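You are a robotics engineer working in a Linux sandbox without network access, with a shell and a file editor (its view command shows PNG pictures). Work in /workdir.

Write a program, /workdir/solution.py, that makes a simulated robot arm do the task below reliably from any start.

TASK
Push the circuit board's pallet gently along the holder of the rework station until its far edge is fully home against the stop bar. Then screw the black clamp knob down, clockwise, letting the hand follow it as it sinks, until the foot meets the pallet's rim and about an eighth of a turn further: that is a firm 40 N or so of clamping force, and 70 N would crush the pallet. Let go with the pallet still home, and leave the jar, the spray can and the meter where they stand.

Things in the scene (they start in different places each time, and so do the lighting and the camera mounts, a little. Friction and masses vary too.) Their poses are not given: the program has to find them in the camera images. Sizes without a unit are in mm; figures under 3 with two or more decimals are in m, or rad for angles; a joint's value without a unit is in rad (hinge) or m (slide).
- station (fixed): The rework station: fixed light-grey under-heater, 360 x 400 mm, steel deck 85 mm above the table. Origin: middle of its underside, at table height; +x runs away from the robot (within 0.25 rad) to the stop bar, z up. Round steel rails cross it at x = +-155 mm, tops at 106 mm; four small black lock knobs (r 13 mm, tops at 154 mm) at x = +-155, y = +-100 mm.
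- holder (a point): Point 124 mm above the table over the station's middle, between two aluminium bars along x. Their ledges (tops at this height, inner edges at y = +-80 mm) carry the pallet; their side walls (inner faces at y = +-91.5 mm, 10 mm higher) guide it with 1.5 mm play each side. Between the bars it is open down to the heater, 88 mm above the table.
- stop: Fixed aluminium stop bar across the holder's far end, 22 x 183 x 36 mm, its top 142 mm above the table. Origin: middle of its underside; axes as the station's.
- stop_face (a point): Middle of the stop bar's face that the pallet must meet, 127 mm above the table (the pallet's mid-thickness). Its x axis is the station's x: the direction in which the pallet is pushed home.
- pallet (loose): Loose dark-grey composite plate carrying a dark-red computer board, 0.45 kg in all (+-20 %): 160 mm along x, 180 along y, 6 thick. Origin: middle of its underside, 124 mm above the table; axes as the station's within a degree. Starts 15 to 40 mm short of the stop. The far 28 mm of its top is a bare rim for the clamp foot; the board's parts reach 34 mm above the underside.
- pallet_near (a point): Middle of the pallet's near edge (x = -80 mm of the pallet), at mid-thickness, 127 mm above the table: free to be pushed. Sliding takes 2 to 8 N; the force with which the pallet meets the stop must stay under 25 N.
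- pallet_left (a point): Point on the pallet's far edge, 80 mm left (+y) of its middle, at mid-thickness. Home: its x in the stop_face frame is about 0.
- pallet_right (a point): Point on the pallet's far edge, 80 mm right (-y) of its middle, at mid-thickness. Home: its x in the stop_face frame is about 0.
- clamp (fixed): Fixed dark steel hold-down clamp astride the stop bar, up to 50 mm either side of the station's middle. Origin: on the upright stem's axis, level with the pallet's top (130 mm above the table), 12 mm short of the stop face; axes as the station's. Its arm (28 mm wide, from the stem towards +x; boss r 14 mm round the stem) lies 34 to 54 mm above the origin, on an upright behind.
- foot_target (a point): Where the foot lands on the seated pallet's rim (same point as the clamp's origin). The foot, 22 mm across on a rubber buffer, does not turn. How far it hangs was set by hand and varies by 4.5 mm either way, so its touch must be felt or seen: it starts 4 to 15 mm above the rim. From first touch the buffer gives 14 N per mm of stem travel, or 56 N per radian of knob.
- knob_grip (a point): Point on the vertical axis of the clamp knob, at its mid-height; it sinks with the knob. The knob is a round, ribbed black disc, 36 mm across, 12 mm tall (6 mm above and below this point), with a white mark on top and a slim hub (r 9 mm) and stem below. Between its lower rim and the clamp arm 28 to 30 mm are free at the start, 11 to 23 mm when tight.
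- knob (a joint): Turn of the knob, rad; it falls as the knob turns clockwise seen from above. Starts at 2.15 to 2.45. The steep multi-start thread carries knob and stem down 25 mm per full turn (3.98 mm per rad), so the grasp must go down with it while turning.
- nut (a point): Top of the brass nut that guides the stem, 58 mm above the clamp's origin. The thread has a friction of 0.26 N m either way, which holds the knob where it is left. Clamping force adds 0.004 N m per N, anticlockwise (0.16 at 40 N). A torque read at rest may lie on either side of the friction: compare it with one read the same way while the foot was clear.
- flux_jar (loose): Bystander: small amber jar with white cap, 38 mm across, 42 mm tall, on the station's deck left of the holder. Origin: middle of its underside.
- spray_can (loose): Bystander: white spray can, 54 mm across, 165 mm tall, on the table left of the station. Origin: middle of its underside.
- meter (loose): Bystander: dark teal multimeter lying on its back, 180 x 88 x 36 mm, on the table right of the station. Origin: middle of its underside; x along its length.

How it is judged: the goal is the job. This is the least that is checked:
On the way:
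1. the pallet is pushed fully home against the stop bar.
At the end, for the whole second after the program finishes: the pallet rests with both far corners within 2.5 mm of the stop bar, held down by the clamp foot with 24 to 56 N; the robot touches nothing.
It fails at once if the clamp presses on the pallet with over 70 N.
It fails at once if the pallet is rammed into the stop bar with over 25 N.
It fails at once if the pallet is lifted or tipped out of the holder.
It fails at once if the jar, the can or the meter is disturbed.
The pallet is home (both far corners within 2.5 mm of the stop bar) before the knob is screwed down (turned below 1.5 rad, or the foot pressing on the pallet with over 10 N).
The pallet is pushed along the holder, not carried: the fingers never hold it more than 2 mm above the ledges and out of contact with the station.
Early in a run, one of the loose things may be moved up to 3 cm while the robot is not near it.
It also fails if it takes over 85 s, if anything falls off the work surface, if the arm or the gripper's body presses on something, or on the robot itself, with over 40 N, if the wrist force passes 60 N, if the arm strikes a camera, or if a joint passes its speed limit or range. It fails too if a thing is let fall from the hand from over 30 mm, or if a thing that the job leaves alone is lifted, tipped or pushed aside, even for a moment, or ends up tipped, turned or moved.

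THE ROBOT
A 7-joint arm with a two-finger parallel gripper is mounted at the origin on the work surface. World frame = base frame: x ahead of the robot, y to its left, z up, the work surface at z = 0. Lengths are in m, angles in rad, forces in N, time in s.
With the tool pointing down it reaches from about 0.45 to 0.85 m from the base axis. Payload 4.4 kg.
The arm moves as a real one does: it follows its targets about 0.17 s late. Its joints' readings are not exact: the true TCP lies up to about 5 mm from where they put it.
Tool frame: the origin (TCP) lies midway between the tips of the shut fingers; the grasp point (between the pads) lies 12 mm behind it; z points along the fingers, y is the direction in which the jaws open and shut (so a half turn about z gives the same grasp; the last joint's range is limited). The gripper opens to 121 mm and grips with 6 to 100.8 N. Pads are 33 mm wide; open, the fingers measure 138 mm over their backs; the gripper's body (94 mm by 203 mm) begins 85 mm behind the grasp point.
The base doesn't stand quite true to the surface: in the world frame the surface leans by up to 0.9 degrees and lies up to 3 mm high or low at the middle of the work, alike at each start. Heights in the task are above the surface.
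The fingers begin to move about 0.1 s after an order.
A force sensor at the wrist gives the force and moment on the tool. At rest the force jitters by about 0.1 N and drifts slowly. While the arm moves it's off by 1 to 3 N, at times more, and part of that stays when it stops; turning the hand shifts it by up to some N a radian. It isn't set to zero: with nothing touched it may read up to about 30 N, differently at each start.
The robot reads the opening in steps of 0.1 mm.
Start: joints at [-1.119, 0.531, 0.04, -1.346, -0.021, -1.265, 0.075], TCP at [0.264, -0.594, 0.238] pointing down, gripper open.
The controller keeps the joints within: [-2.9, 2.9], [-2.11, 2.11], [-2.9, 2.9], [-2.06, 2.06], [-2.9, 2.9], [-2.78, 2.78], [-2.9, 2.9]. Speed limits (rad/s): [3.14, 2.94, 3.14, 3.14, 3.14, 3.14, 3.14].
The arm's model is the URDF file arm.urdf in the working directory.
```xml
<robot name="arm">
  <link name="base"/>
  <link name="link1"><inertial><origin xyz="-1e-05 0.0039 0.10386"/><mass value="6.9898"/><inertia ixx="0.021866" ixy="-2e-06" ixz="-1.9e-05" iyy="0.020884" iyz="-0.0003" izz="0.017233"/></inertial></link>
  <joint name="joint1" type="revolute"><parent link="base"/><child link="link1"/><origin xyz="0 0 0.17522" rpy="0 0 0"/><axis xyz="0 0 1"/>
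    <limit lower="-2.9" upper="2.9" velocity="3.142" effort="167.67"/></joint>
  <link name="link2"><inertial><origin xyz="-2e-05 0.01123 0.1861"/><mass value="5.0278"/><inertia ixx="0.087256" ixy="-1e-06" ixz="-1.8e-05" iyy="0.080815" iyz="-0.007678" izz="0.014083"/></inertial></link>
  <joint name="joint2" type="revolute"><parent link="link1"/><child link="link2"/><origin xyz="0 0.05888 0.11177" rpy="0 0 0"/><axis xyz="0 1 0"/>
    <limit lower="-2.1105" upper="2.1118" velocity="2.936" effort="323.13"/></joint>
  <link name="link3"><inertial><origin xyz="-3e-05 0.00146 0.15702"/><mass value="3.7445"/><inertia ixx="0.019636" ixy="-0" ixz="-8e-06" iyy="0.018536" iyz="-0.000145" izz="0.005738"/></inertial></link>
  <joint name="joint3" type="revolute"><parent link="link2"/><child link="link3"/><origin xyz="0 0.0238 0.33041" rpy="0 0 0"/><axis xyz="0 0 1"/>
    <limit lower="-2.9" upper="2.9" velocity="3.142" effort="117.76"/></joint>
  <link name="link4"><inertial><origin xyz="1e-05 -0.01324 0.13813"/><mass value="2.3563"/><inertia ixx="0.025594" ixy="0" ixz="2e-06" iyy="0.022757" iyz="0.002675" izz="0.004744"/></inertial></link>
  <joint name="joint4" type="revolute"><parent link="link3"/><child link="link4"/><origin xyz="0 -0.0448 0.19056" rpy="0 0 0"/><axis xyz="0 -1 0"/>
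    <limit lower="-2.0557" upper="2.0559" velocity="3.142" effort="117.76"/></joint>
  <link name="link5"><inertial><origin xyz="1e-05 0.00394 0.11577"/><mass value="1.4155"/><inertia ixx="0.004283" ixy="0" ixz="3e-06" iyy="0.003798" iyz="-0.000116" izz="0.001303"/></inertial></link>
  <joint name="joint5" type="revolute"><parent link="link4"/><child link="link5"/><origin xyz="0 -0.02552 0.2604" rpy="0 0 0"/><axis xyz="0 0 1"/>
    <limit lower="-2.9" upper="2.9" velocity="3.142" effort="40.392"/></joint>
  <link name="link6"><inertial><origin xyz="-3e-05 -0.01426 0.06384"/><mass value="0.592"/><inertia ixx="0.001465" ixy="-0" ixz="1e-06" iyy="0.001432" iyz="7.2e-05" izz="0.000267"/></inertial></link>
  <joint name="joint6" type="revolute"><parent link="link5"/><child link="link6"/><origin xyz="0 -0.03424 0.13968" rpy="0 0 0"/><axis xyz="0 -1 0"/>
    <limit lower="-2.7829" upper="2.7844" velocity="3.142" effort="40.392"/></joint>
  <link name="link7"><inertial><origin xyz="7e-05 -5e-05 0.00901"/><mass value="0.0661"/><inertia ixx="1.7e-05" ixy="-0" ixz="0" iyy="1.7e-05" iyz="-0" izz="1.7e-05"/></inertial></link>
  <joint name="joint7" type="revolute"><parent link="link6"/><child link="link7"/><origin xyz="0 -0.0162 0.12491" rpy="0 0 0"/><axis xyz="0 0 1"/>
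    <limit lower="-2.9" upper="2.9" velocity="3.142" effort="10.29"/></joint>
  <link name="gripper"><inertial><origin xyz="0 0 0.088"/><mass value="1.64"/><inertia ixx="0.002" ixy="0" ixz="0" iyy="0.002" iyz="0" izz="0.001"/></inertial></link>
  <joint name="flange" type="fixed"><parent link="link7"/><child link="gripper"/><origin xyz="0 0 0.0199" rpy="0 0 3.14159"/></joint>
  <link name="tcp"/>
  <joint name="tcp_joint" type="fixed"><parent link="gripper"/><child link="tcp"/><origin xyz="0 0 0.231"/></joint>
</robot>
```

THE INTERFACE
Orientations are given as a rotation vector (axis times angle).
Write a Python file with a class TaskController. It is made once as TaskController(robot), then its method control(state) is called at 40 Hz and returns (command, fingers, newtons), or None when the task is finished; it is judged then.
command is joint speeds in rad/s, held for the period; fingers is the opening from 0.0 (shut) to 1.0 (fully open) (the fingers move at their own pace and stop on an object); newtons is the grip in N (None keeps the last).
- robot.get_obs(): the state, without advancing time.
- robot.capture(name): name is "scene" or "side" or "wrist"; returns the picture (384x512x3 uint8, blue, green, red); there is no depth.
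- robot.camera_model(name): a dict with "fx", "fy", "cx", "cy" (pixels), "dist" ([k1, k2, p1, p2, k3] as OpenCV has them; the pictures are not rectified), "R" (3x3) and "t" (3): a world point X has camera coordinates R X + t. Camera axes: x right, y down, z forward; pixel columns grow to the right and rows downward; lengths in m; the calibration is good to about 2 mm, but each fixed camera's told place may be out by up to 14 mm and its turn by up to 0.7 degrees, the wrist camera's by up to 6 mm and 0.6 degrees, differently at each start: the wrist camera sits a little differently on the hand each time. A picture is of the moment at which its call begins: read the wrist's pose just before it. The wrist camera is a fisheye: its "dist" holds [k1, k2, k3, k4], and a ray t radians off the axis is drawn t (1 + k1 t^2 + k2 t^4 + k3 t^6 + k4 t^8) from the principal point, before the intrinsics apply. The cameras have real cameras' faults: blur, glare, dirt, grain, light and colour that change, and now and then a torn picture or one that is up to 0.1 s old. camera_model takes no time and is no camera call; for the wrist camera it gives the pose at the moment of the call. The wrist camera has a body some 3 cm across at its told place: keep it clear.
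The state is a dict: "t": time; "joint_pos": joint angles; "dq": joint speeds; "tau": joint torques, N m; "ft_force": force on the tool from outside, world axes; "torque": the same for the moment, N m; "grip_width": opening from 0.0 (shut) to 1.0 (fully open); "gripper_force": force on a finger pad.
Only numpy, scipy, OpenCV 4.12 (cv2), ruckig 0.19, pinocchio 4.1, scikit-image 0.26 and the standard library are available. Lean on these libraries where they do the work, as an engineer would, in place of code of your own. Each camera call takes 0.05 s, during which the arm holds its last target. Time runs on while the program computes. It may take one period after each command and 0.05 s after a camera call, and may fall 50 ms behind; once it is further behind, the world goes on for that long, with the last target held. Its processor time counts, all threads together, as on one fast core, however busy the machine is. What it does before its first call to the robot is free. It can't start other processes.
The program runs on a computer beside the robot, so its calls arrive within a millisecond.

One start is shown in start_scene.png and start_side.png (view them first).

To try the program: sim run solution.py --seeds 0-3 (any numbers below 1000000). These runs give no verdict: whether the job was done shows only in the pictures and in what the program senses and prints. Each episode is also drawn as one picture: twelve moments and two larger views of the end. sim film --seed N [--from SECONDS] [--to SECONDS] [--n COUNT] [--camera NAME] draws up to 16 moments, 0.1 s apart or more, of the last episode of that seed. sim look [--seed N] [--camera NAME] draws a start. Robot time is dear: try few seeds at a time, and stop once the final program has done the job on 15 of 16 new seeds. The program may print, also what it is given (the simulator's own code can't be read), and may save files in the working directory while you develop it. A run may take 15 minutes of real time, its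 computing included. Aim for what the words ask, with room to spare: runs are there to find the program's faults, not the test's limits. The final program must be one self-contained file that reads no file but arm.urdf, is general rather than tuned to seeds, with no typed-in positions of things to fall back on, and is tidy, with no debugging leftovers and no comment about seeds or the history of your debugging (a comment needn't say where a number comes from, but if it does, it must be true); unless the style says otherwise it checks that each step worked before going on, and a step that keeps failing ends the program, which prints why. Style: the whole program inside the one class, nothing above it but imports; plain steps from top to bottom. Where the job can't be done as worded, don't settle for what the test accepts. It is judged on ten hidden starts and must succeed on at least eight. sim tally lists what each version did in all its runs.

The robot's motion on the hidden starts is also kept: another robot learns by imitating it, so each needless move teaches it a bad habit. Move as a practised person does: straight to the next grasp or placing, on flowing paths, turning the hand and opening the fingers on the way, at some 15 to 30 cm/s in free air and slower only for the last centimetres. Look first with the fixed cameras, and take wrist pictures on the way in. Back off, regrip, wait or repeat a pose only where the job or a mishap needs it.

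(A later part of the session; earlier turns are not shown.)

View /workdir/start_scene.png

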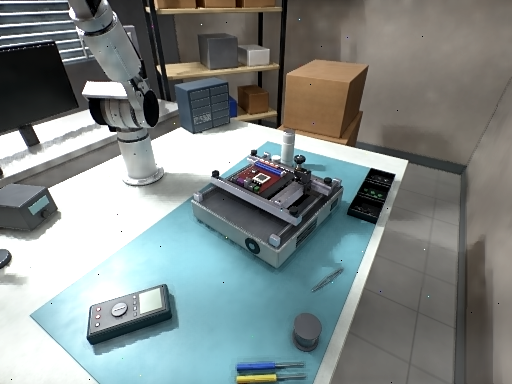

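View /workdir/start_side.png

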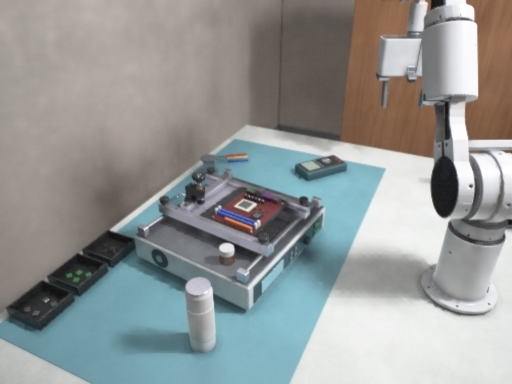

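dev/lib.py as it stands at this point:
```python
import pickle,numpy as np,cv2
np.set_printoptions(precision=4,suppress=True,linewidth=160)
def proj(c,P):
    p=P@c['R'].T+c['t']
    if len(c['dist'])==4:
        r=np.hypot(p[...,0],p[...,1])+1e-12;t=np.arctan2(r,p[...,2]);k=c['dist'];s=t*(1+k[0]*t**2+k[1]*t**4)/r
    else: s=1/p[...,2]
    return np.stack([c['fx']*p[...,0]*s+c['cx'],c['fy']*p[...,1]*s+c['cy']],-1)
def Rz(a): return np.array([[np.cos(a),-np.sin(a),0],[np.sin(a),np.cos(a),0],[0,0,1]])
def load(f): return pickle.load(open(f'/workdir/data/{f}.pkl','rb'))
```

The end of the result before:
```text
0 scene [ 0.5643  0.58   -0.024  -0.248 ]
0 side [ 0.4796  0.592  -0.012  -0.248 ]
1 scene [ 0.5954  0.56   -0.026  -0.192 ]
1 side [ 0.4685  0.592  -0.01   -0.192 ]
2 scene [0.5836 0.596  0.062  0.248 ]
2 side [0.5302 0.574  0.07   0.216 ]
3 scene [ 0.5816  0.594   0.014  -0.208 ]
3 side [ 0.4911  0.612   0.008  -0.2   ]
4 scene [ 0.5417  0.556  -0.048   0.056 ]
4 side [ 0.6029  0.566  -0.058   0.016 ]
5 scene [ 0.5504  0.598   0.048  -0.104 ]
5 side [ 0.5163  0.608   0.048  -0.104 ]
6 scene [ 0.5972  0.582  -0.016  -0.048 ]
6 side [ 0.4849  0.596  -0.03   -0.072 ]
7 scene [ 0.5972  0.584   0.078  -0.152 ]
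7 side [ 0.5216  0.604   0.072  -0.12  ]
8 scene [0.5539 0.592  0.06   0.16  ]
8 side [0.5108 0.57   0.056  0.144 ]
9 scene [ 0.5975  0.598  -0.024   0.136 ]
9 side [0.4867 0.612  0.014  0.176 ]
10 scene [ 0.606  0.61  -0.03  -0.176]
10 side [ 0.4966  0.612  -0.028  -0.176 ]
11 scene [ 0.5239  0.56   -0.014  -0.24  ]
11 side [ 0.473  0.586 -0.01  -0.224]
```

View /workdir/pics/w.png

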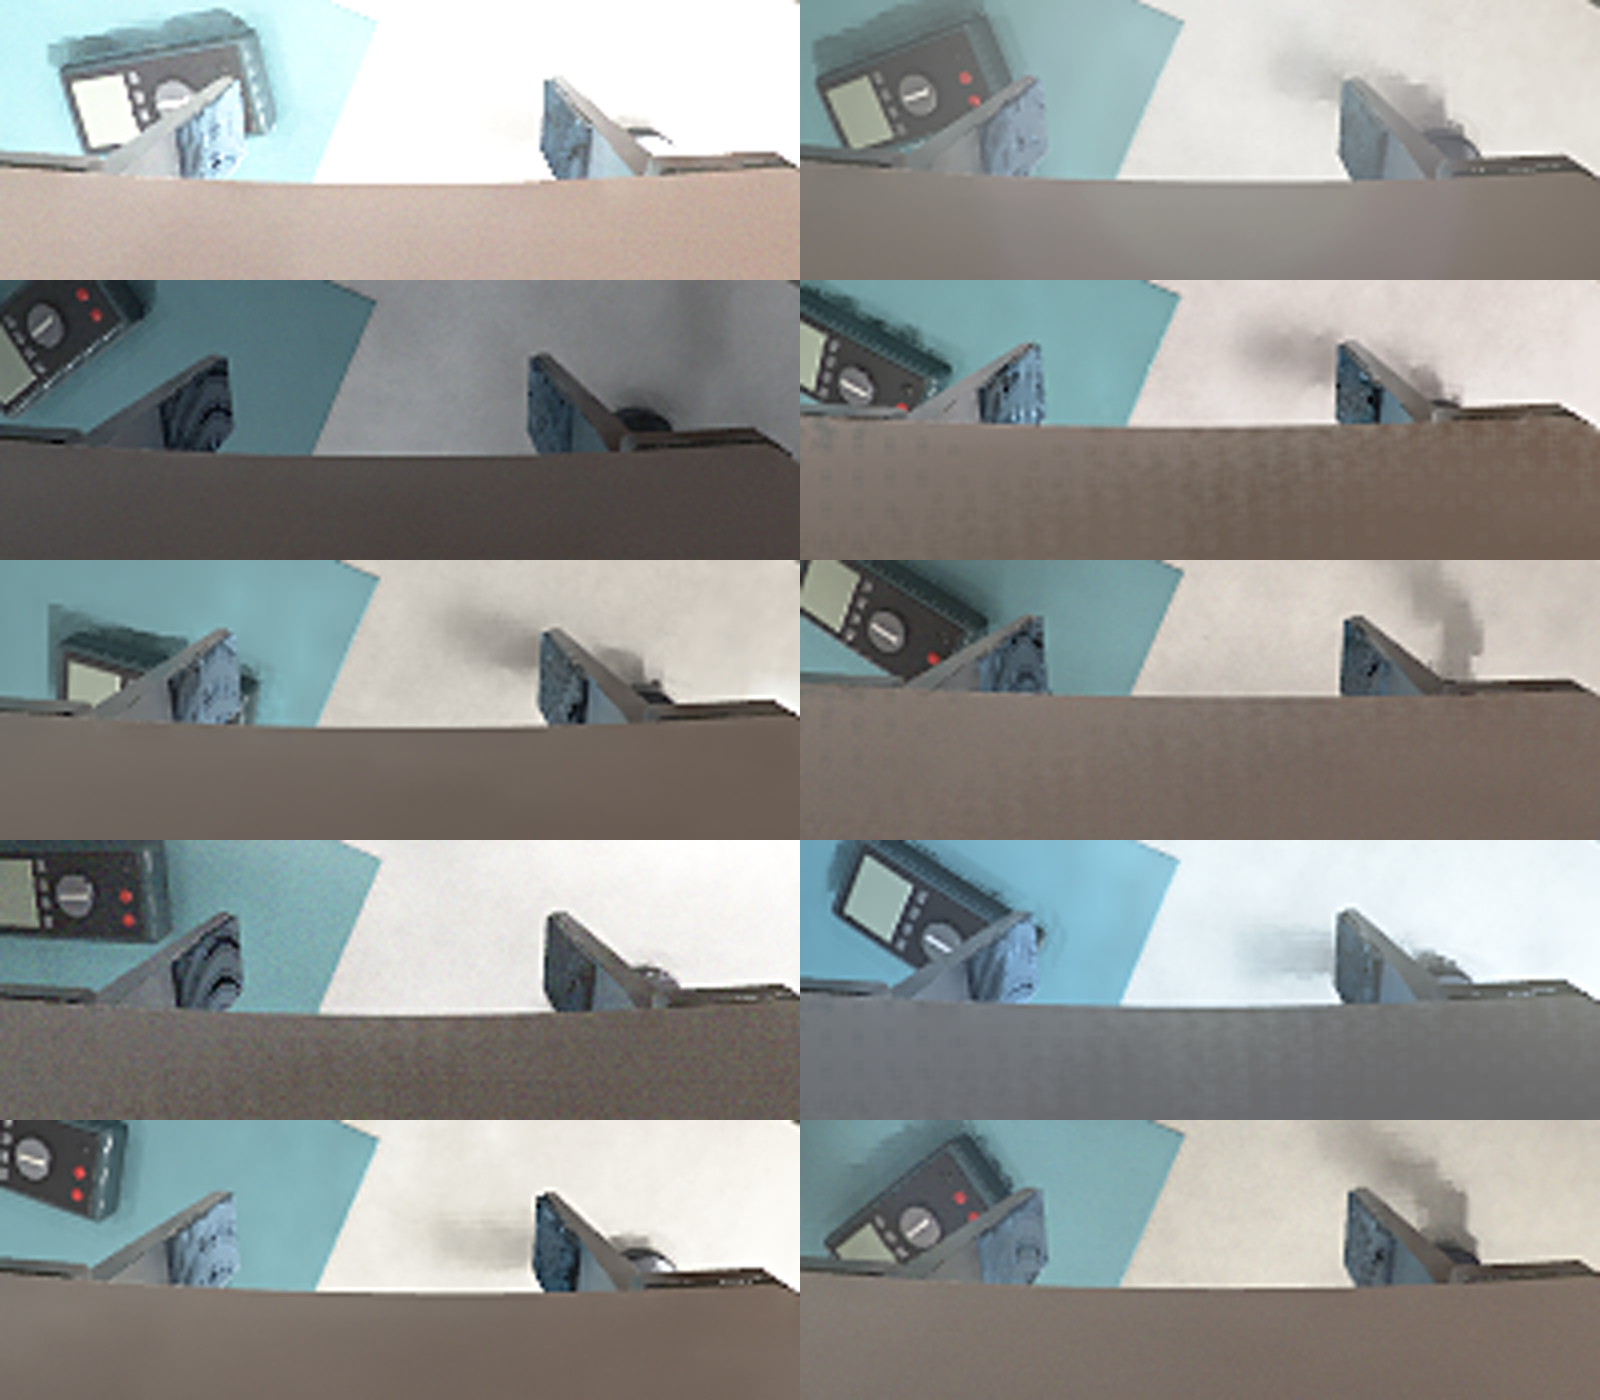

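```bash
cd /workdir; cat > dev/survey.py <<'E'
import numpy as np, pickle, time, os, pinocchio as pin
class TaskController:
    def __init__(s, robot):
        s.r=robot; s.m=pin.buildModelFromUrdf('arm.urdf'); s.d=s.m.createData(); s.f=s.m.getFrameId('tcp')
        s.g=s.run(); s.log=[]; s.pics=[]; s.fing=1.
    def control(s, st):
        s.st=st; s.log.append(st)
        v=next(s.g,None)
        return None if v is None else (v,s.fing,40)
    def step(s,x):
        c,n=np.cos(x[3]),np.sin(x[3]);R=np.array([[c,n,0],[n,-c,0],[0,0,-1]]);q=s.q.copy();I=[0,1,3,4,5,6]
        for _ in range(3):
            J=pin.computeFrameJacobian(s.m,s.d,q,s.f,pin.LOCAL_WORLD_ALIGNED);pin.framesForwardKinematics(s.m,s.d,q);M=s.d.oMf[s.f]
            q[I]+=np.linalg.solve(J[:,I],np.r_[x[:3]-M.translation,pin.log3(R@M.rotation.T)])
        v=(q-s.q)*40;s.q=q;s.x=x;s.st['x']=x.copy();s.st['qc']=q;return v
    def go(s,x,T):
        a=s.x.copy()
        for u in np.linspace(0,1,int(T*40))[1:]: yield s.step(a+(np.array(x)-a)*u**3*(10-15*u+6*u*u))
        for _ in range(16): yield s.step(s.x)
    def snap(s):
        o=s.r.get_obs();c=s.r.camera_model('wrist');s.pics.append((o,c,[s.r.capture('wrist') for _ in range(2)]))
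    def run(s):
        s.q=s.st['joint_pos'].copy();pin.framesForwardKinematics(s.m,s.d,s.q);M=s.d.oMf[s.f]
        s.x=np.r_[M.translation,np.arctan2(M.rotation[1,0],M.rotation[0,0])]
        t=s.r.camera_model('scene')['t']
        seed=[i for i in range(12) if np.allclose(pickle.load(open(f'/workdir/data/fix_{i}.pkl','rb'))['scene'][0]['t'],t)][0]
        c=pickle.load(open('/workdir/data/c0.pkl','rb'));X,Y,A=np.mean([c[seed,'scene'],c[seed,'side']],0)
        W=lambda x,y,z,a:[X+x*np.cos(A)-y*np.sin(A),Y+x*np.sin(A)+y*np.cos(A),z,A+a]
        s.snap()
        for p,T,f in (((-.13,-.2,.25,1.2),3,0),((-.13,-.05,.22,1.57),1.2,0),((-.13,0,.17,1.57),1,0),((-.13,0,.18,0),1.6,0),((-.1,0,.28,0),1,.5),((.03,0,.27,0),1,.5),((.06,-.03,.26,1.57),1.6,.5),((.06,0,.26,2.2),1,.5)):
            s.fing=f
            yield from s.go(W(*p),T); s.snap()
        if seed<2:
            for k in range(200): yield s.step(s.x-[0,0,0,.022])
            yield from s.go(s.x,.1); s.snap()
        pickle.dump(dict(log=s.log,pics=s.pics,pose=(X,Y,A)),open(f'/workdir/data/sur_{seed}.pkl','wb'))
E
sim run dev/survey.py --seeds 0-2; cd dev; python - <<'E'
from lib import *
d=load('sur_1')
cv2.imwrite('../pics/w.png',np.vstack([np.hstack([cv2.resize(d['pics'][i][2][0][50:240,126:386],None,fx=3,fy=3,interpolation=cv2.INTER_CUBIC) for i in(k,k+1)]) for k in range(1,9,2)]))
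E
```

View /workdir/pics/w.png

```text
seed 0: ran (22.22 s, 0.05 s of it while the program computed)
  peaks (forces smoothed over 0.04 s; joint_speed as a share of its limit): {'wrist_N': 1.28, 'joint_speed': 0.6}
seed 1: ran (16.65 s, 0.05 s of it while the program computed)
  peaks (forces smoothed over 0.04 s; joint_speed as a share of its limit): {'wrist_N': 1.28, 'joint_speed': 0.59}
seed 2: ran (22.22 s, 0.05 s of it while the program computed)
  peaks (forces smoothed over 0.04 s; joint_speed as a share of its limit): {'wrist_N': 1.28, 'joint_speed': 0.6}
seed 0 drawn, picture: /workdir/pics/film_15_0.png
seed 1 drawn, picture: /workdir/pics/film_15_1.png
seed 2 drawn, picture: /workdir/pics/film_15_2.png
3 run
```

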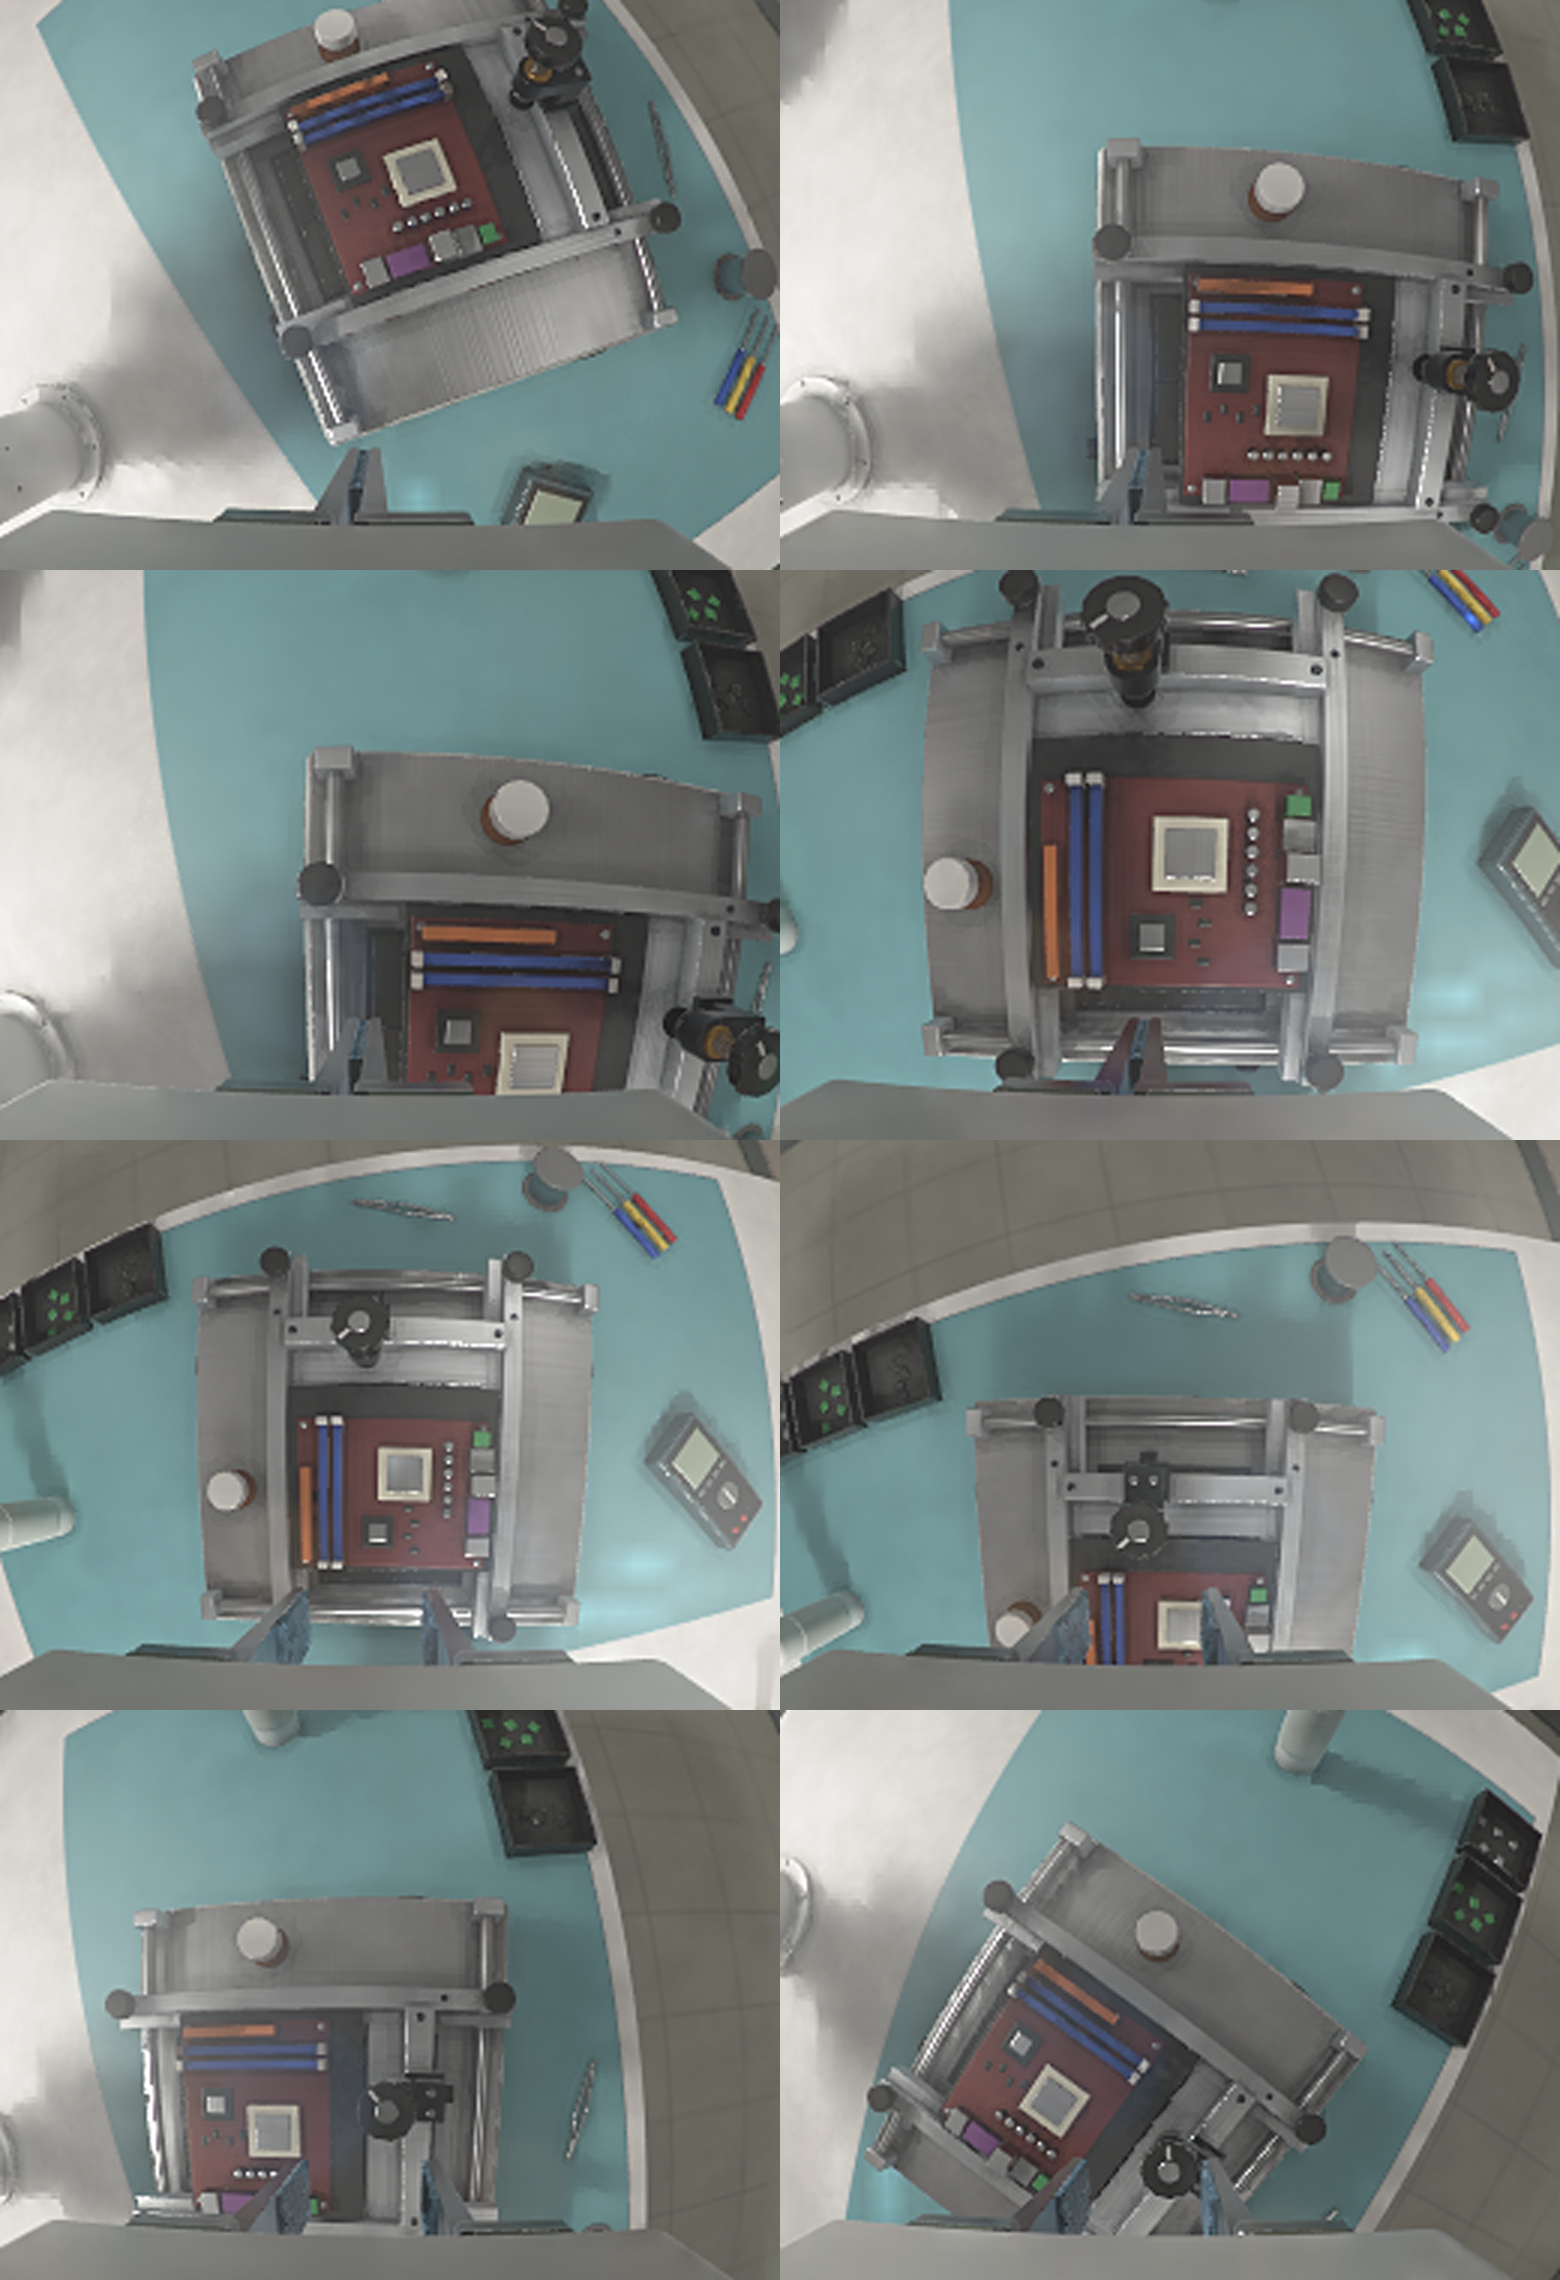

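```bash
cd /workdir/dev; ls ../data; cat > fit0.py <<'E'
from lib import *
import glob
from scipy.optimize import least_squares
from scipy.spatial.transform import Rotation as Ro
def line(a,b,st=12):
    a=np.array(a,float);b=np.array(b,float);L=np.linalg.norm(b-a);n=max(2,int(L/st));u=(np.arange(n)[:,None]+.5)/n
    return np.c_[(a+(b-a)*u)/1e3,np.tile((b-a)/L,(n,1))]
def ring(x,y,z,r,n=16):
    a=np.arange(n)*2*np.pi/n;return np.c_[np.c_[x+r*np.cos(a),y+r*np.sin(a),z+0*a]/1e3,-np.sin(a),np.cos(a),0*a]
M=[]
for s in(-1,1):
    M+=[line((-130,s*200,85),(130,s*200,85)),line((s*180,-170,85),(s*180,170,85)),line((-130,s*91.5,134),(130,s*91.5,134)),line((-130,s*108,134),(130,s*108,134)),ring(155,s*100,154,13),ring(-155,s*100,154,13)]
M=np.vstack(M)
def cam(c,p):
    R=Ro.from_rotvec(p[3:]).as_matrix();return dict(c,R=c['R']@R,t=c['t']+c['R']@p[:3])
def fit(c,im,p,M,reaches=(8,6,4,3,2,2)):
    f=np.log(cv2.GaussianBlur(im.astype(np.float32),(0,0),.7)+20)
    for reach in reaches:
        k=cam(c,p);u=proj(k,M[:,:3]);d=proj(k,M[:,:3]+.001*M[:,3:])-u;d/=np.linalg.norm(d,axis=1,keepdims=True);n=d[:,::-1]*[1,-1]
        o=np.arange(-reach-.5,reach+.51,.25);S=cv2.remap(f,(u[:,None]+o[:,None]*n[:,None]).astype(np.float32),None,cv2.INTER_CUBIC)
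        g=np.linalg.norm(S[:,4:]-S[:,:-4],axis=2);o=o[2:-2];j=(g*np.exp(-.5*(o/reach)**2)).argmax(1);ok=(u[:,1]<215)&(j>0)&(j<len(o)-1)&(g.max(1)>.04)
        e=u+n*o[j,None]
        r=least_squares(lambda p:((proj(cam(c,p),M[ok,:3])-e[ok])*n[ok]).sum(1),p,loss='cauchy',f_scale=reach/5,x_scale=.01);p=r.x
    return p,np.median(abs(r.fun))
def rect(c,im,z,x0=-200,x1=200,y0=-220,y1=220,s=3):
    X,Y=np.meshgrid(np.arange(x0,x1,1/s),np.arange(y1,y0,-1/s));u=proj(c,np.dstack([X,Y,z+0*X])/1e3).astype(np.float32)
    return cv2.remap(im,u,None,cv2.INTER_CUBIC)
if __name__=='__main__':
  out={}
  for f in sorted(glob.glob('../data/sur_*')):
    d=pickle.load(open(f,'rb'));X,Y,A=d['pose'];p0=np.array([X,Y,0,0,0,A]);print(f,p0)
    o,c,ims=d['pics'][5];p0,_=fit(c,ims[0],p0,M)
    for i,(o,c,ims) in enumerate(d['pics'][1:9]):
        im=np.mean(ims,0).astype(np.uint8);p,r=fit(c,im,p0,M,(5,4,3,2,2));print(i,p,r);out[f[-5],i]=(cam(c,p),im)
  pickle.dump(out,open('../data/views.pkl','wb'))
  T=[]
  for k in(('1',4),('1',0)):
    r=rect(*out[k],134,s=2.5)
    for v in range(-200,201,20):
        cv2.line(r,(int((v+200)*2.5),0),(int((v+200)*2.5),15),(0,255,255));cv2.putText(r,str(v),(int((v+200)*2.5)-12,28),0,.35,(0,255,255))
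        cv2.line(r,(0,int((220-v)*2.5)),(15,int((220-v)*2.5)),(0,255,255));cv2.putText(r,str(v),(16,int((220-v)*2.5)+4),0,.35,(0,255,255))
        for w in range(-200,201,20):cv2.circle(r,(int((v+200)*2.5),int((220-w)*2.5)),1,(0,255,255),-1)
    T.append(r)
  cv2.imwrite('../pics/w.png',np.hstack(T))
E
python fit0.py; python - <<'E'
from lib import *
for f in('sur_0','sur_1'):
  L=load(f)['log'];print(f)
  for s in L[-240::8]: print(round(s['t'],2),s['joint_pos'][6].round(3),s.get('qc',[0]*7)[6].__round__(3),s['ft_force'],s['torque'],s['tau'][6].round(3))
  print(np.std(np.diff([s['torque'] for s in L[-150:-50]],axis=0),0)/1.41)
E
```

View /workdir/pics/w.png

```text
c0.pkl
fix_0.pkl
fix_1.pkl
fix_10.pkl
fix_11.pkl
fix_2.pkl
fix_3.pkl
fix_4.pkl
fix_5.pkl
fix_6.pkl
fix_7.pkl
fix_8.pkl
fix_9.pkl
sur_0.pkl
sur_1.pkl
sur_2.pkl
../data/sur_0.pkl [ 0.586 -0.018  0.     0.     0.    -0.248]
0 [ 0.5932 -0.0246 -0.0208 -0.0083 -0.0031 -0.2377] 0.2583562728303143
1 [ 0.5946 -0.0333 -0.0204  0.0248 -0.006  -0.2456] 0.2703098476632186
2 [ 0.5948 -0.0387 -0.0087  0.0144  0.0004 -0.2418] 0.2631153004847924
3 [ 0.5918 -0.029  -0.013   0.0089 -0.0949 -0.2866] 0.5249224135944
4 [ 0.5898 -0.0323 -0.0095 -0.0227 -0.1047 -0.2748] 0.44786862054309884
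5 [ 0.5662 -0.0297  0.0005  0.013   0.0024 -0.2435] 0.2812136609885367
6 [ 0.5885 -0.0273 -0.0326  0.0619 -0.1033 -0.2555] 0.49593087375213835
7 [ 0.5873 -0.0318 -0.0261  0.0317 -0.054  -0.2484] 0.3331607171703095
../data/sur_1.pkl [ 0.576 -0.018  0.     0.     0.    -0.192]
0 [ 0.5749 -0.0369 -0.0018  0.0183 -0.0146 -0.2108] 0.285659460117053
1 [ 0.5735 -0.0353 -0.0137  0.0001 -0.0053 -0.2069] 0.28364095552073726
2 [ 0.5733 -0.0367 -0.0152  0.0066 -0.0213 -0.213 ] 0.2509073387132255
3 [ 0.5698 -0.0361 -0.0019 -0.008  -0.0181 -0.2112] 0.600259306697073
4 [ 0.5683 -0.0347 -0.0032 -0.0007 -0.0047 -0.2117] 0.4586573597555179
5 [ 0.5686 -0.0361 -0.0023 -0.0134 -0.0099 -0.2089] 0.27113307922349106
6 [ 0.5758 -0.0384 -0.0056 -0.0039  0.0005 -0.2055] 0.2391483848793191
7 [ 0.5785 -0.0366 -0.0039 -0.0009 -0.0112 -0.2089] 0.24598009844498214
../data/sur_2.pkl [0.585 0.066 0.    0.    0.    0.232]
0 [ 0.5826  0.0681  0.0006 -0.0065  0.0057  0.2257] 0.3413557808446006
1 [ 0.5862  0.0656  0.0019 -0.0217 -0.0077  0.2285] 0.2859770319594553
2 [ 0.5852  0.0701 -0.0079  0.0032 -0.0174  0.2276] 0.25801576928169306
3 [ 0.5866  0.0773  0.0011  0.0133 -0.009   0.225 ] 0.5399166887357675
4 [ 0.5841  0.0757 -0.0028  0.0053 -0.0051  0.2252] 0.4397743166434658
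5 [ 0.5801  0.0739  0.0027 -0.006   0.0193  0.2215] 0.2909892380785657
6 [ 0.5861  0.0668 -0.0028 -0.0103 -0.0074  0.2252] 0.2586664517149078
7 [ 0.5881  0.0657 -0.0028 -0.0089 -0.0005  0.228 ] 0.29147580035675114
sur_0
14.75 -1.842 -1.925 [  7.7326  13.1652 -28.8371] [ 0.5318 -0.5444 -0.1206] -0.094
14.95 -1.916 -1.928 [  7.6808  13.2821 -29.2199] [ 0.5505 -0.5445 -0.1209] -0.076
15.15 -1.927 -1.928 [  7.3715  13.4051 -28.8834] [ 0.5336 -0.5263 -0.1172] -0.151
15.45 -1.921 -1.818 [  8.2334  13.6103 -28.568 ] [ 0.5305 -0.5384 -0.1062] 0.284
15.65 -1.8 -1.642 [  8.7096  12.055  -29.4726] [ 0.5057 -0.538  -0.1278] 0.168
15.85 -1.63 -1.466 [  7.716   13.6241 -29.2513] [ 0.4597 -0.5123 -0.1402] 0.165
16.05 -1.455 -1.29 [  7.3381  12.7336 -28.9035] [ 0.419  -0.4885 -0.1475] 0.209
16.25 -1.279 -1.114 [  7.28    12.9682 -28.9781] [ 0.376  -0.4674 -0.15  ] 0.168
16.45 -1.103 -0.938 [  5.4829  13.4331 -28.8201] [ 0.3545 -0.4548 -0.1525] 0.153
16.65 -0.927 -0.762 [  6.5187  14.3759 -28.7679] [ 0.3332 -0.4047 -0.1376] 0.12
16.85 -0.751 -0.586 [  6.8309  14.4438 -28.4218] [ 0.3191 -0.3563 -0.1251] 0.166
17.05 -0.575 -0.41 [  6.9658  14.5551 -28.3635] [ 0.311  -0.3202 -0.1132] 0.193
17.25 -0.399 -0.234 [  6.2233  15.2749 -28.5008] [ 0.2991 -0.2746 -0.0821] 0.151
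17.45 -0.223 -0.058 [  5.9676  15.6936 -30.1285] [ 0.2892 -0.2196 -0.0511] 0.156
17.65 -0.047 0.118 [  6.8617  17.3145 -29.7424] [ 0.3101 -0.1823 -0.0357] 0.197
17.85 0.129 0.294 [  7.5053  17.3982 -29.3834] [ 0.3523 -0.1487 -0.0034] 0.074
18.05 0.305 0.47 [  6.5222  16.8574 -28.6661] [ 0.3785 -0.1142  0.023 ] 0.16
18.25 0.481 0.646 [  6.1654  16.1118 -29.8203] [ 0.3987 -0.0768  0.051 ] 0.203
18.45 0.657 0.822 [  7.0413  17.3995 -28.872 ] [ 0.4433 -0.0584  0.0866] 0.183
18.65 0.833 0.998 [  7.5248  17.8722 -29.9475] [ 0.4882 -0.0389  0.1118] 0.155
18.85 1.009 1.174 [  7.9833  18.3504 -29.4942] [ 0.5098 -0.036   0.1254] 0.18
19.05 1.185 1.35 [  8.5     16.8097 -28.9726] [ 0.5625 -0.0403  0.1498] 0.189
19.25 1.361 1.526 [  7.4953  17.1078 -28.8673] [ 0.6165 -0.0421  0.1686] 0.189
19.45 1.537 1.702 [  8.7461  17.927  -28.9059] [ 0.6629 -0.0566  0.1797] 0.158
19.65 1.713 1.878 [  9.7902  17.7659 -28.7336] [ 0.7052 -0.0685  0.1865] 0.179
19.85 1.889 2.054 [  9.3115  15.7626 -29.9984] [ 0.7323 -0.1005  0.182 ] 0.208
20.05 2.065 2.23 [  9.9649  15.4478 -29.9831] [ 0.7677 -0.1372  0.1819] 0.127
20.25 2.241 2.406 [ 10.0682  15.7931 -29.2003] [ 0.7852 -0.1799  0.1705] 0.202
20.45 2.41 2.472 [  9.9523  16.1828 -29.2419] [ 0.8049 -0.2125  0.1418] 0.096
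20.65 2.466 2.472 [ 10.7723  15.3745 -29.2594] [ 0.805  -0.2313  0.154 ] 0.126
[0.0061 0.0057 0.0034]
sur_1
14.75 -1.893 -1.976 [ -1.2606  -5.7546 -23.7459] [ 0.0248  0.3676 -0.072 ] -0.165
14.95 -1.967 -1.978 [ -2.053   -6.4244 -24.7998] [-0.0126  0.3586 -0.0745] -0.091
15.15 -1.977 -1.978 [ -1.8429  -5.7726 -24.628 ] [-0.0303  0.3548 -0.0688] -0.17
15.45 -1.972 -1.868 [ -1.649   -6.1282 -24.1969] [-0.0203  0.3591 -0.0609] 0.208
15.65 -1.851 -1.692 [ -0.8149  -5.824  -24.5133] [ 0.0191  0.3702 -0.0814] 0.246
15.85 -1.681 -1.516 [ -1.6574  -5.3173 -24.0065] [ 0.0836  0.3784 -0.0872] 0.187
16.05 -1.506 -1.34 [ -1.3337  -5.9911 -24.5419] [ 0.1539  0.3683 -0.0913] 0.162
16.25 -1.33 -1.164 [ -1.3374  -6.189  -24.373 ] [ 0.2159  0.3559 -0.0876] 0.203
16.45 -1.154 -0.988 [ -1.3744  -5.9954 -25.5216] [ 0.2717  0.3198 -0.0871] 0.265
16.65 -0.978 -0.812 [ -0.7429  -6.1732 -24.8215] [ 0.3314  0.2897 -0.0799] 0.079
16.85 -0.802 -0.636 [ -0.7893  -6.3814 -24.7317] [ 0.3781  0.242  -0.0669] 0.189
17.05 -0.626 -0.46 [ -0.6813  -5.2832 -24.3711] [ 0.4195  0.1848 -0.0586] 0.198
17.25 -0.45 -0.284 [ -0.6494  -5.132  -24.9726] [ 0.4519  0.1264 -0.0512] 0.256
17.45 -0.274 -0.108 [ -0.3888  -5.4419 -26.2269] [ 0.4617  0.0636 -0.0316] 0.156
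17.65 -0.098 0.068 [ -1.0154  -6.505  -24.1385] [ 0.464  -0.0048 -0.0118] 0.184
17.85 0.078 0.244 [ -1.2321  -5.3394 -24.0867] [ 0.4599 -0.0624  0.0083] 0.246
18.05 0.254 0.42 [ -0.1841  -6.6907 -23.8422] [ 0.4417 -0.1458  0.0211] 0.205
18.25 0.43 0.596 [  0.0242  -5.6661 -24.4127] [ 0.4107 -0.2027  0.0277] 0.183
18.45 0.606 0.772 [ -0.131   -5.0644 -24.7679] [ 0.3696 -0.2521  0.0575] 0.21
18.65 0.782 0.948 [ -0.3375  -6.3018 -24.5236] [ 0.3317 -0.2978  0.0675] 0.138
18.85 0.958 1.124 [  0.4876  -5.7447 -25.2878] [ 0.2634 -0.3364  0.0773] 0.229
19.05 1.134 1.3 [ -1.6698  -6.4489 -25.4288] [ 0.2073 -0.3604  0.093 ] 0.11
19.25 1.31 1.476 [ -0.9789  -7.5129 -24.454 ] [ 0.139  -0.3782  0.0961] 0.173
19.45 1.486 1.652 [ -1.0806  -6.0805 -25.5698] [ 0.0772 -0.3812  0.0973] 0.151
19.65 1.662 1.828 [  0.0446  -7.2153 -24.9804] [ 0.005  -0.376   0.1032] 0.136
19.85 1.838 2.004 [ -1.7986  -7.6344 -25.0813] [-0.0541 -0.3573  0.1049] 0.183
20.05 2.014 2.18 [ -1.3043  -6.704  -24.1024] [-0.1161 -0.3272  0.0979] 0.17
20.25 2.19 2.356 [ -0.4066  -6.6287 -25.1202] [-0.1787 -0.2795  0.0943] 0.154
20.45 2.359 2.422 [ -1.0761  -6.8614 -24.258 ] [-0.2174 -0.2388  0.063 ] 0.066
20.65 2.415 2.422 [ -1.1667  -6.3208 -24.8001] [-0.2288 -0.2187  0.074 ] 0.116
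[0.0047 0.0039 0.0042]
```

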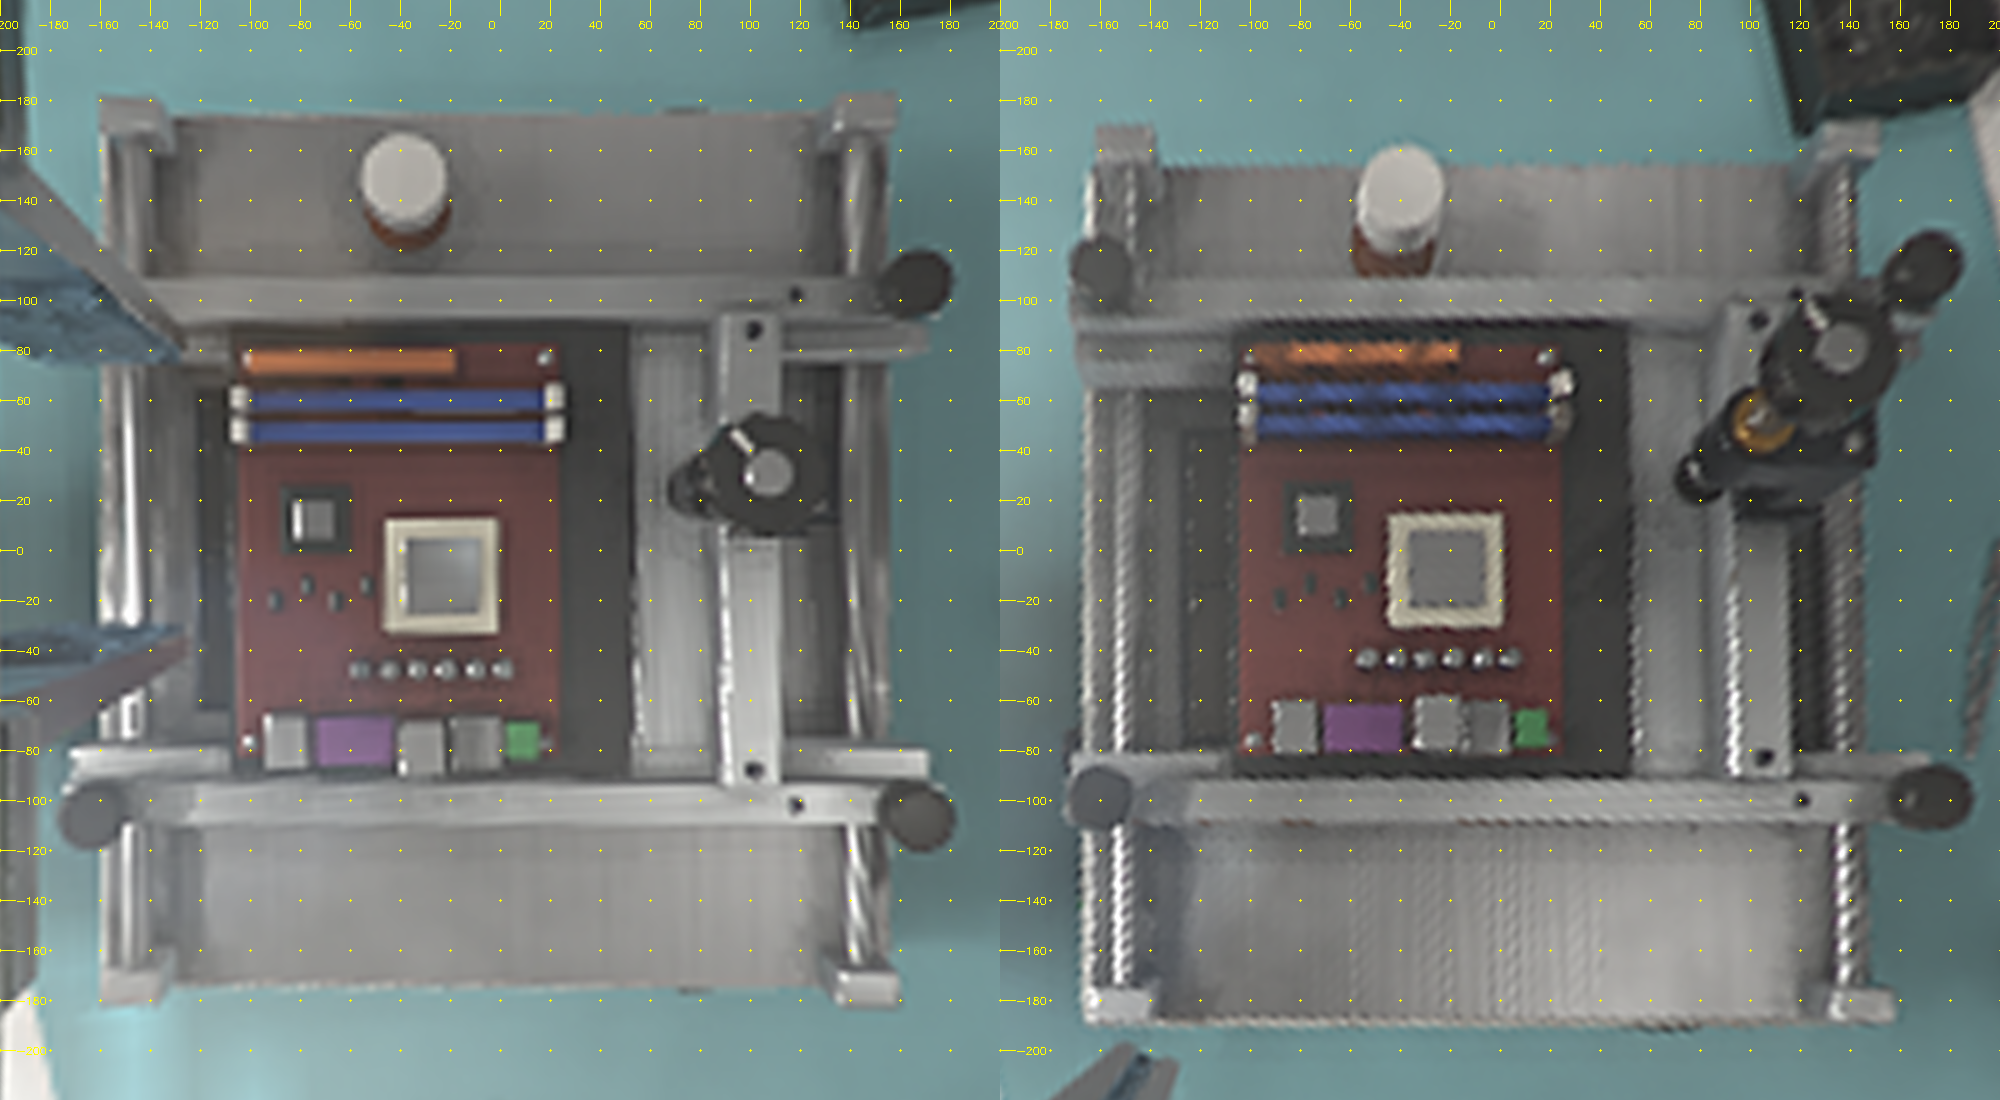

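```bash
cd /workdir/dev; cat > bundle.py <<'E'
from fit0 import *
import pinocchio as pin
m=pin.buildModelFromUrdf('../arm.urdf');D=m.createData()
def tcp(q): pin.framesForwardKinematics(m,D,q);return D.oMf[m.getFrameId('tcp')].copy()
G0=dict(stop=88,outer=110,dx=180,dy=200,bf=52,bn=-77,bz=134,s0=-17,s1=27,sz=140,sy0=-31,sy1=13,i0=-10,i1=20,iz=142,kr=18,cr=7)
def model(g,px,kx,ky,kz):
    M=[]
    for s in(-1,1):
        M+=[line((-130,s*g['dy'],85),(130,s*g['dy'],85)),line((s*g['dx'],-170,85),(s*g['dx'],170,85)),line((-130,s*91.5,134),(80,s*91.5,134)),line((-130,s*g['outer'],134),(130,s*g['outer'],134)),ring(155,s*100,154,13),ring(-155,s*100,154,13)]
    X=lambda x,a,b,z,st=8:line((x,a,z),(x,b,z),st)
    M+=[X(g['stop'],-85,85,142),X(g['stop']+22,-85,85,142),X(px+80,-80,80,130),X(px+g['bf'],-60,40,g['bz']),X(px+g['bn'],-60,40,g['bz']),X(px+g['s0'],-28,10,g['sz'],5),X(px+g['s1'],-28,10,g['sz'],5),X(px+g['i0'],-20,2,g['iz'],5),X(px+g['i1'],-20,2,g['iz'],5)]
    M+=[line((px-14,g[k],g['sz']),(px+24,g[k],g['sz']),5) for k in('sy0','sy1')]+[ring(kx,ky,kz,g['kr'],20),ring(kx,ky,kz,g['cr'],12)]
    return np.vstack(M)
runs=[load(f'sur_{i}') for i in range(3)]
def wcam(c,mt):
    R=Ro.from_rotvec(mt[3:]).as_matrix();return dict(c,R=R@c['R'],t=R@(c['t']+mt[:3]))
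if __name__=='__main__':
  import sys
  init=[[.589,-.031,-.003,0,0,-.244],[.573,-.036,-.003,0,0,-.21],[.584,.071,-.003,0,0,.225]]
  T=[]
  for d,p in zip(runs,init):
    o,c,ims=d['pics'][6];T.append(np.vstack([rect(cam(c,np.array(p)),ims[0],z,-100,200,-120,120,2) for z in (134,225)]))
  cv2.imwrite('../pics/w.png',np.hstack(T))
  for i in(0,1):
    L=[s for s in runs[i]['log'] if 15.8<s['t']<20.3];q=np.array([s['joint_pos'][6] for s in L]);A=np.c_[q*0+1,np.sin(q),np.cos(q)]
    for k,y in (('tz',[s['torque'][2] for s in L]),('tau',[s['tau'][6] for s in L]),('fx',[s['ft_force'][0] for s in L]),('fy',[s['ft_force'][1] for s in L])):
        w=np.linalg.lstsq(A,y)[0];r=y-A@w;print(k,w,r.std().round(4),r[:170].reshape(-1,17).mean(1))
E
python bundle.py
```

View /workdir/pics/w.png

```text
tz [ 0.0175  0.1631 -0.0419] 0.0036 [-0.0002  0.0009 -0.0009  0.001  -0.0001 -0.0015  0.0003 -0.      0.0016 -0.0011]
tau [ 0.1796  0.0015 -0.0045] 0.0351 [-0.0024 -0.0035 -0.0008  0.0053  0.0061 -0.0009  0.0002 -0.0038 -0.0081 -0.0066]
fx [ 8.3548  0.8776 -1.9044] 0.5826 [ 0.1791 -0.3296  0.1467 -0.0012  0.1261 -0.118   0.0984 -0.008  -0.0448 -0.1764]
fy [15.0135  1.8404  1.6765] 0.6458 [ 0.2307 -0.3219 -0.0122 -0.1085  0.3871 -0.3387  0.0576  0.0844  0.0675  0.0232]
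tz [ 0.0065  0.0969 -0.0113] 0.0039 [ 0.0005  0.0002 -0.0007 -0.0007  0.      0.001   0.0001 -0.0002 -0.     -0.0011]
tau [ 0.183  -0.0026  0.0033] 0.0366 [ 0.0009  0.0016 -0.002  -0.0058  0.0008  0.0043  0.0044 -0.0078 -0.0014  0.0051]
fx [-1.0402  0.376   0.4374] 0.6384 [ 0.1528  0.26   -0.2876 -0.2147 -0.1969  0.2286  0.2968  0.0463 -0.0925 -0.3573]
fy [-6.4011 -0.2792  0.4942] 0.6809 [ 0.2131 -0.2537 -0.2813  0.4947 -0.2398 -0.1675  0.428   0.0755 -0.2733 -0.1734]
```

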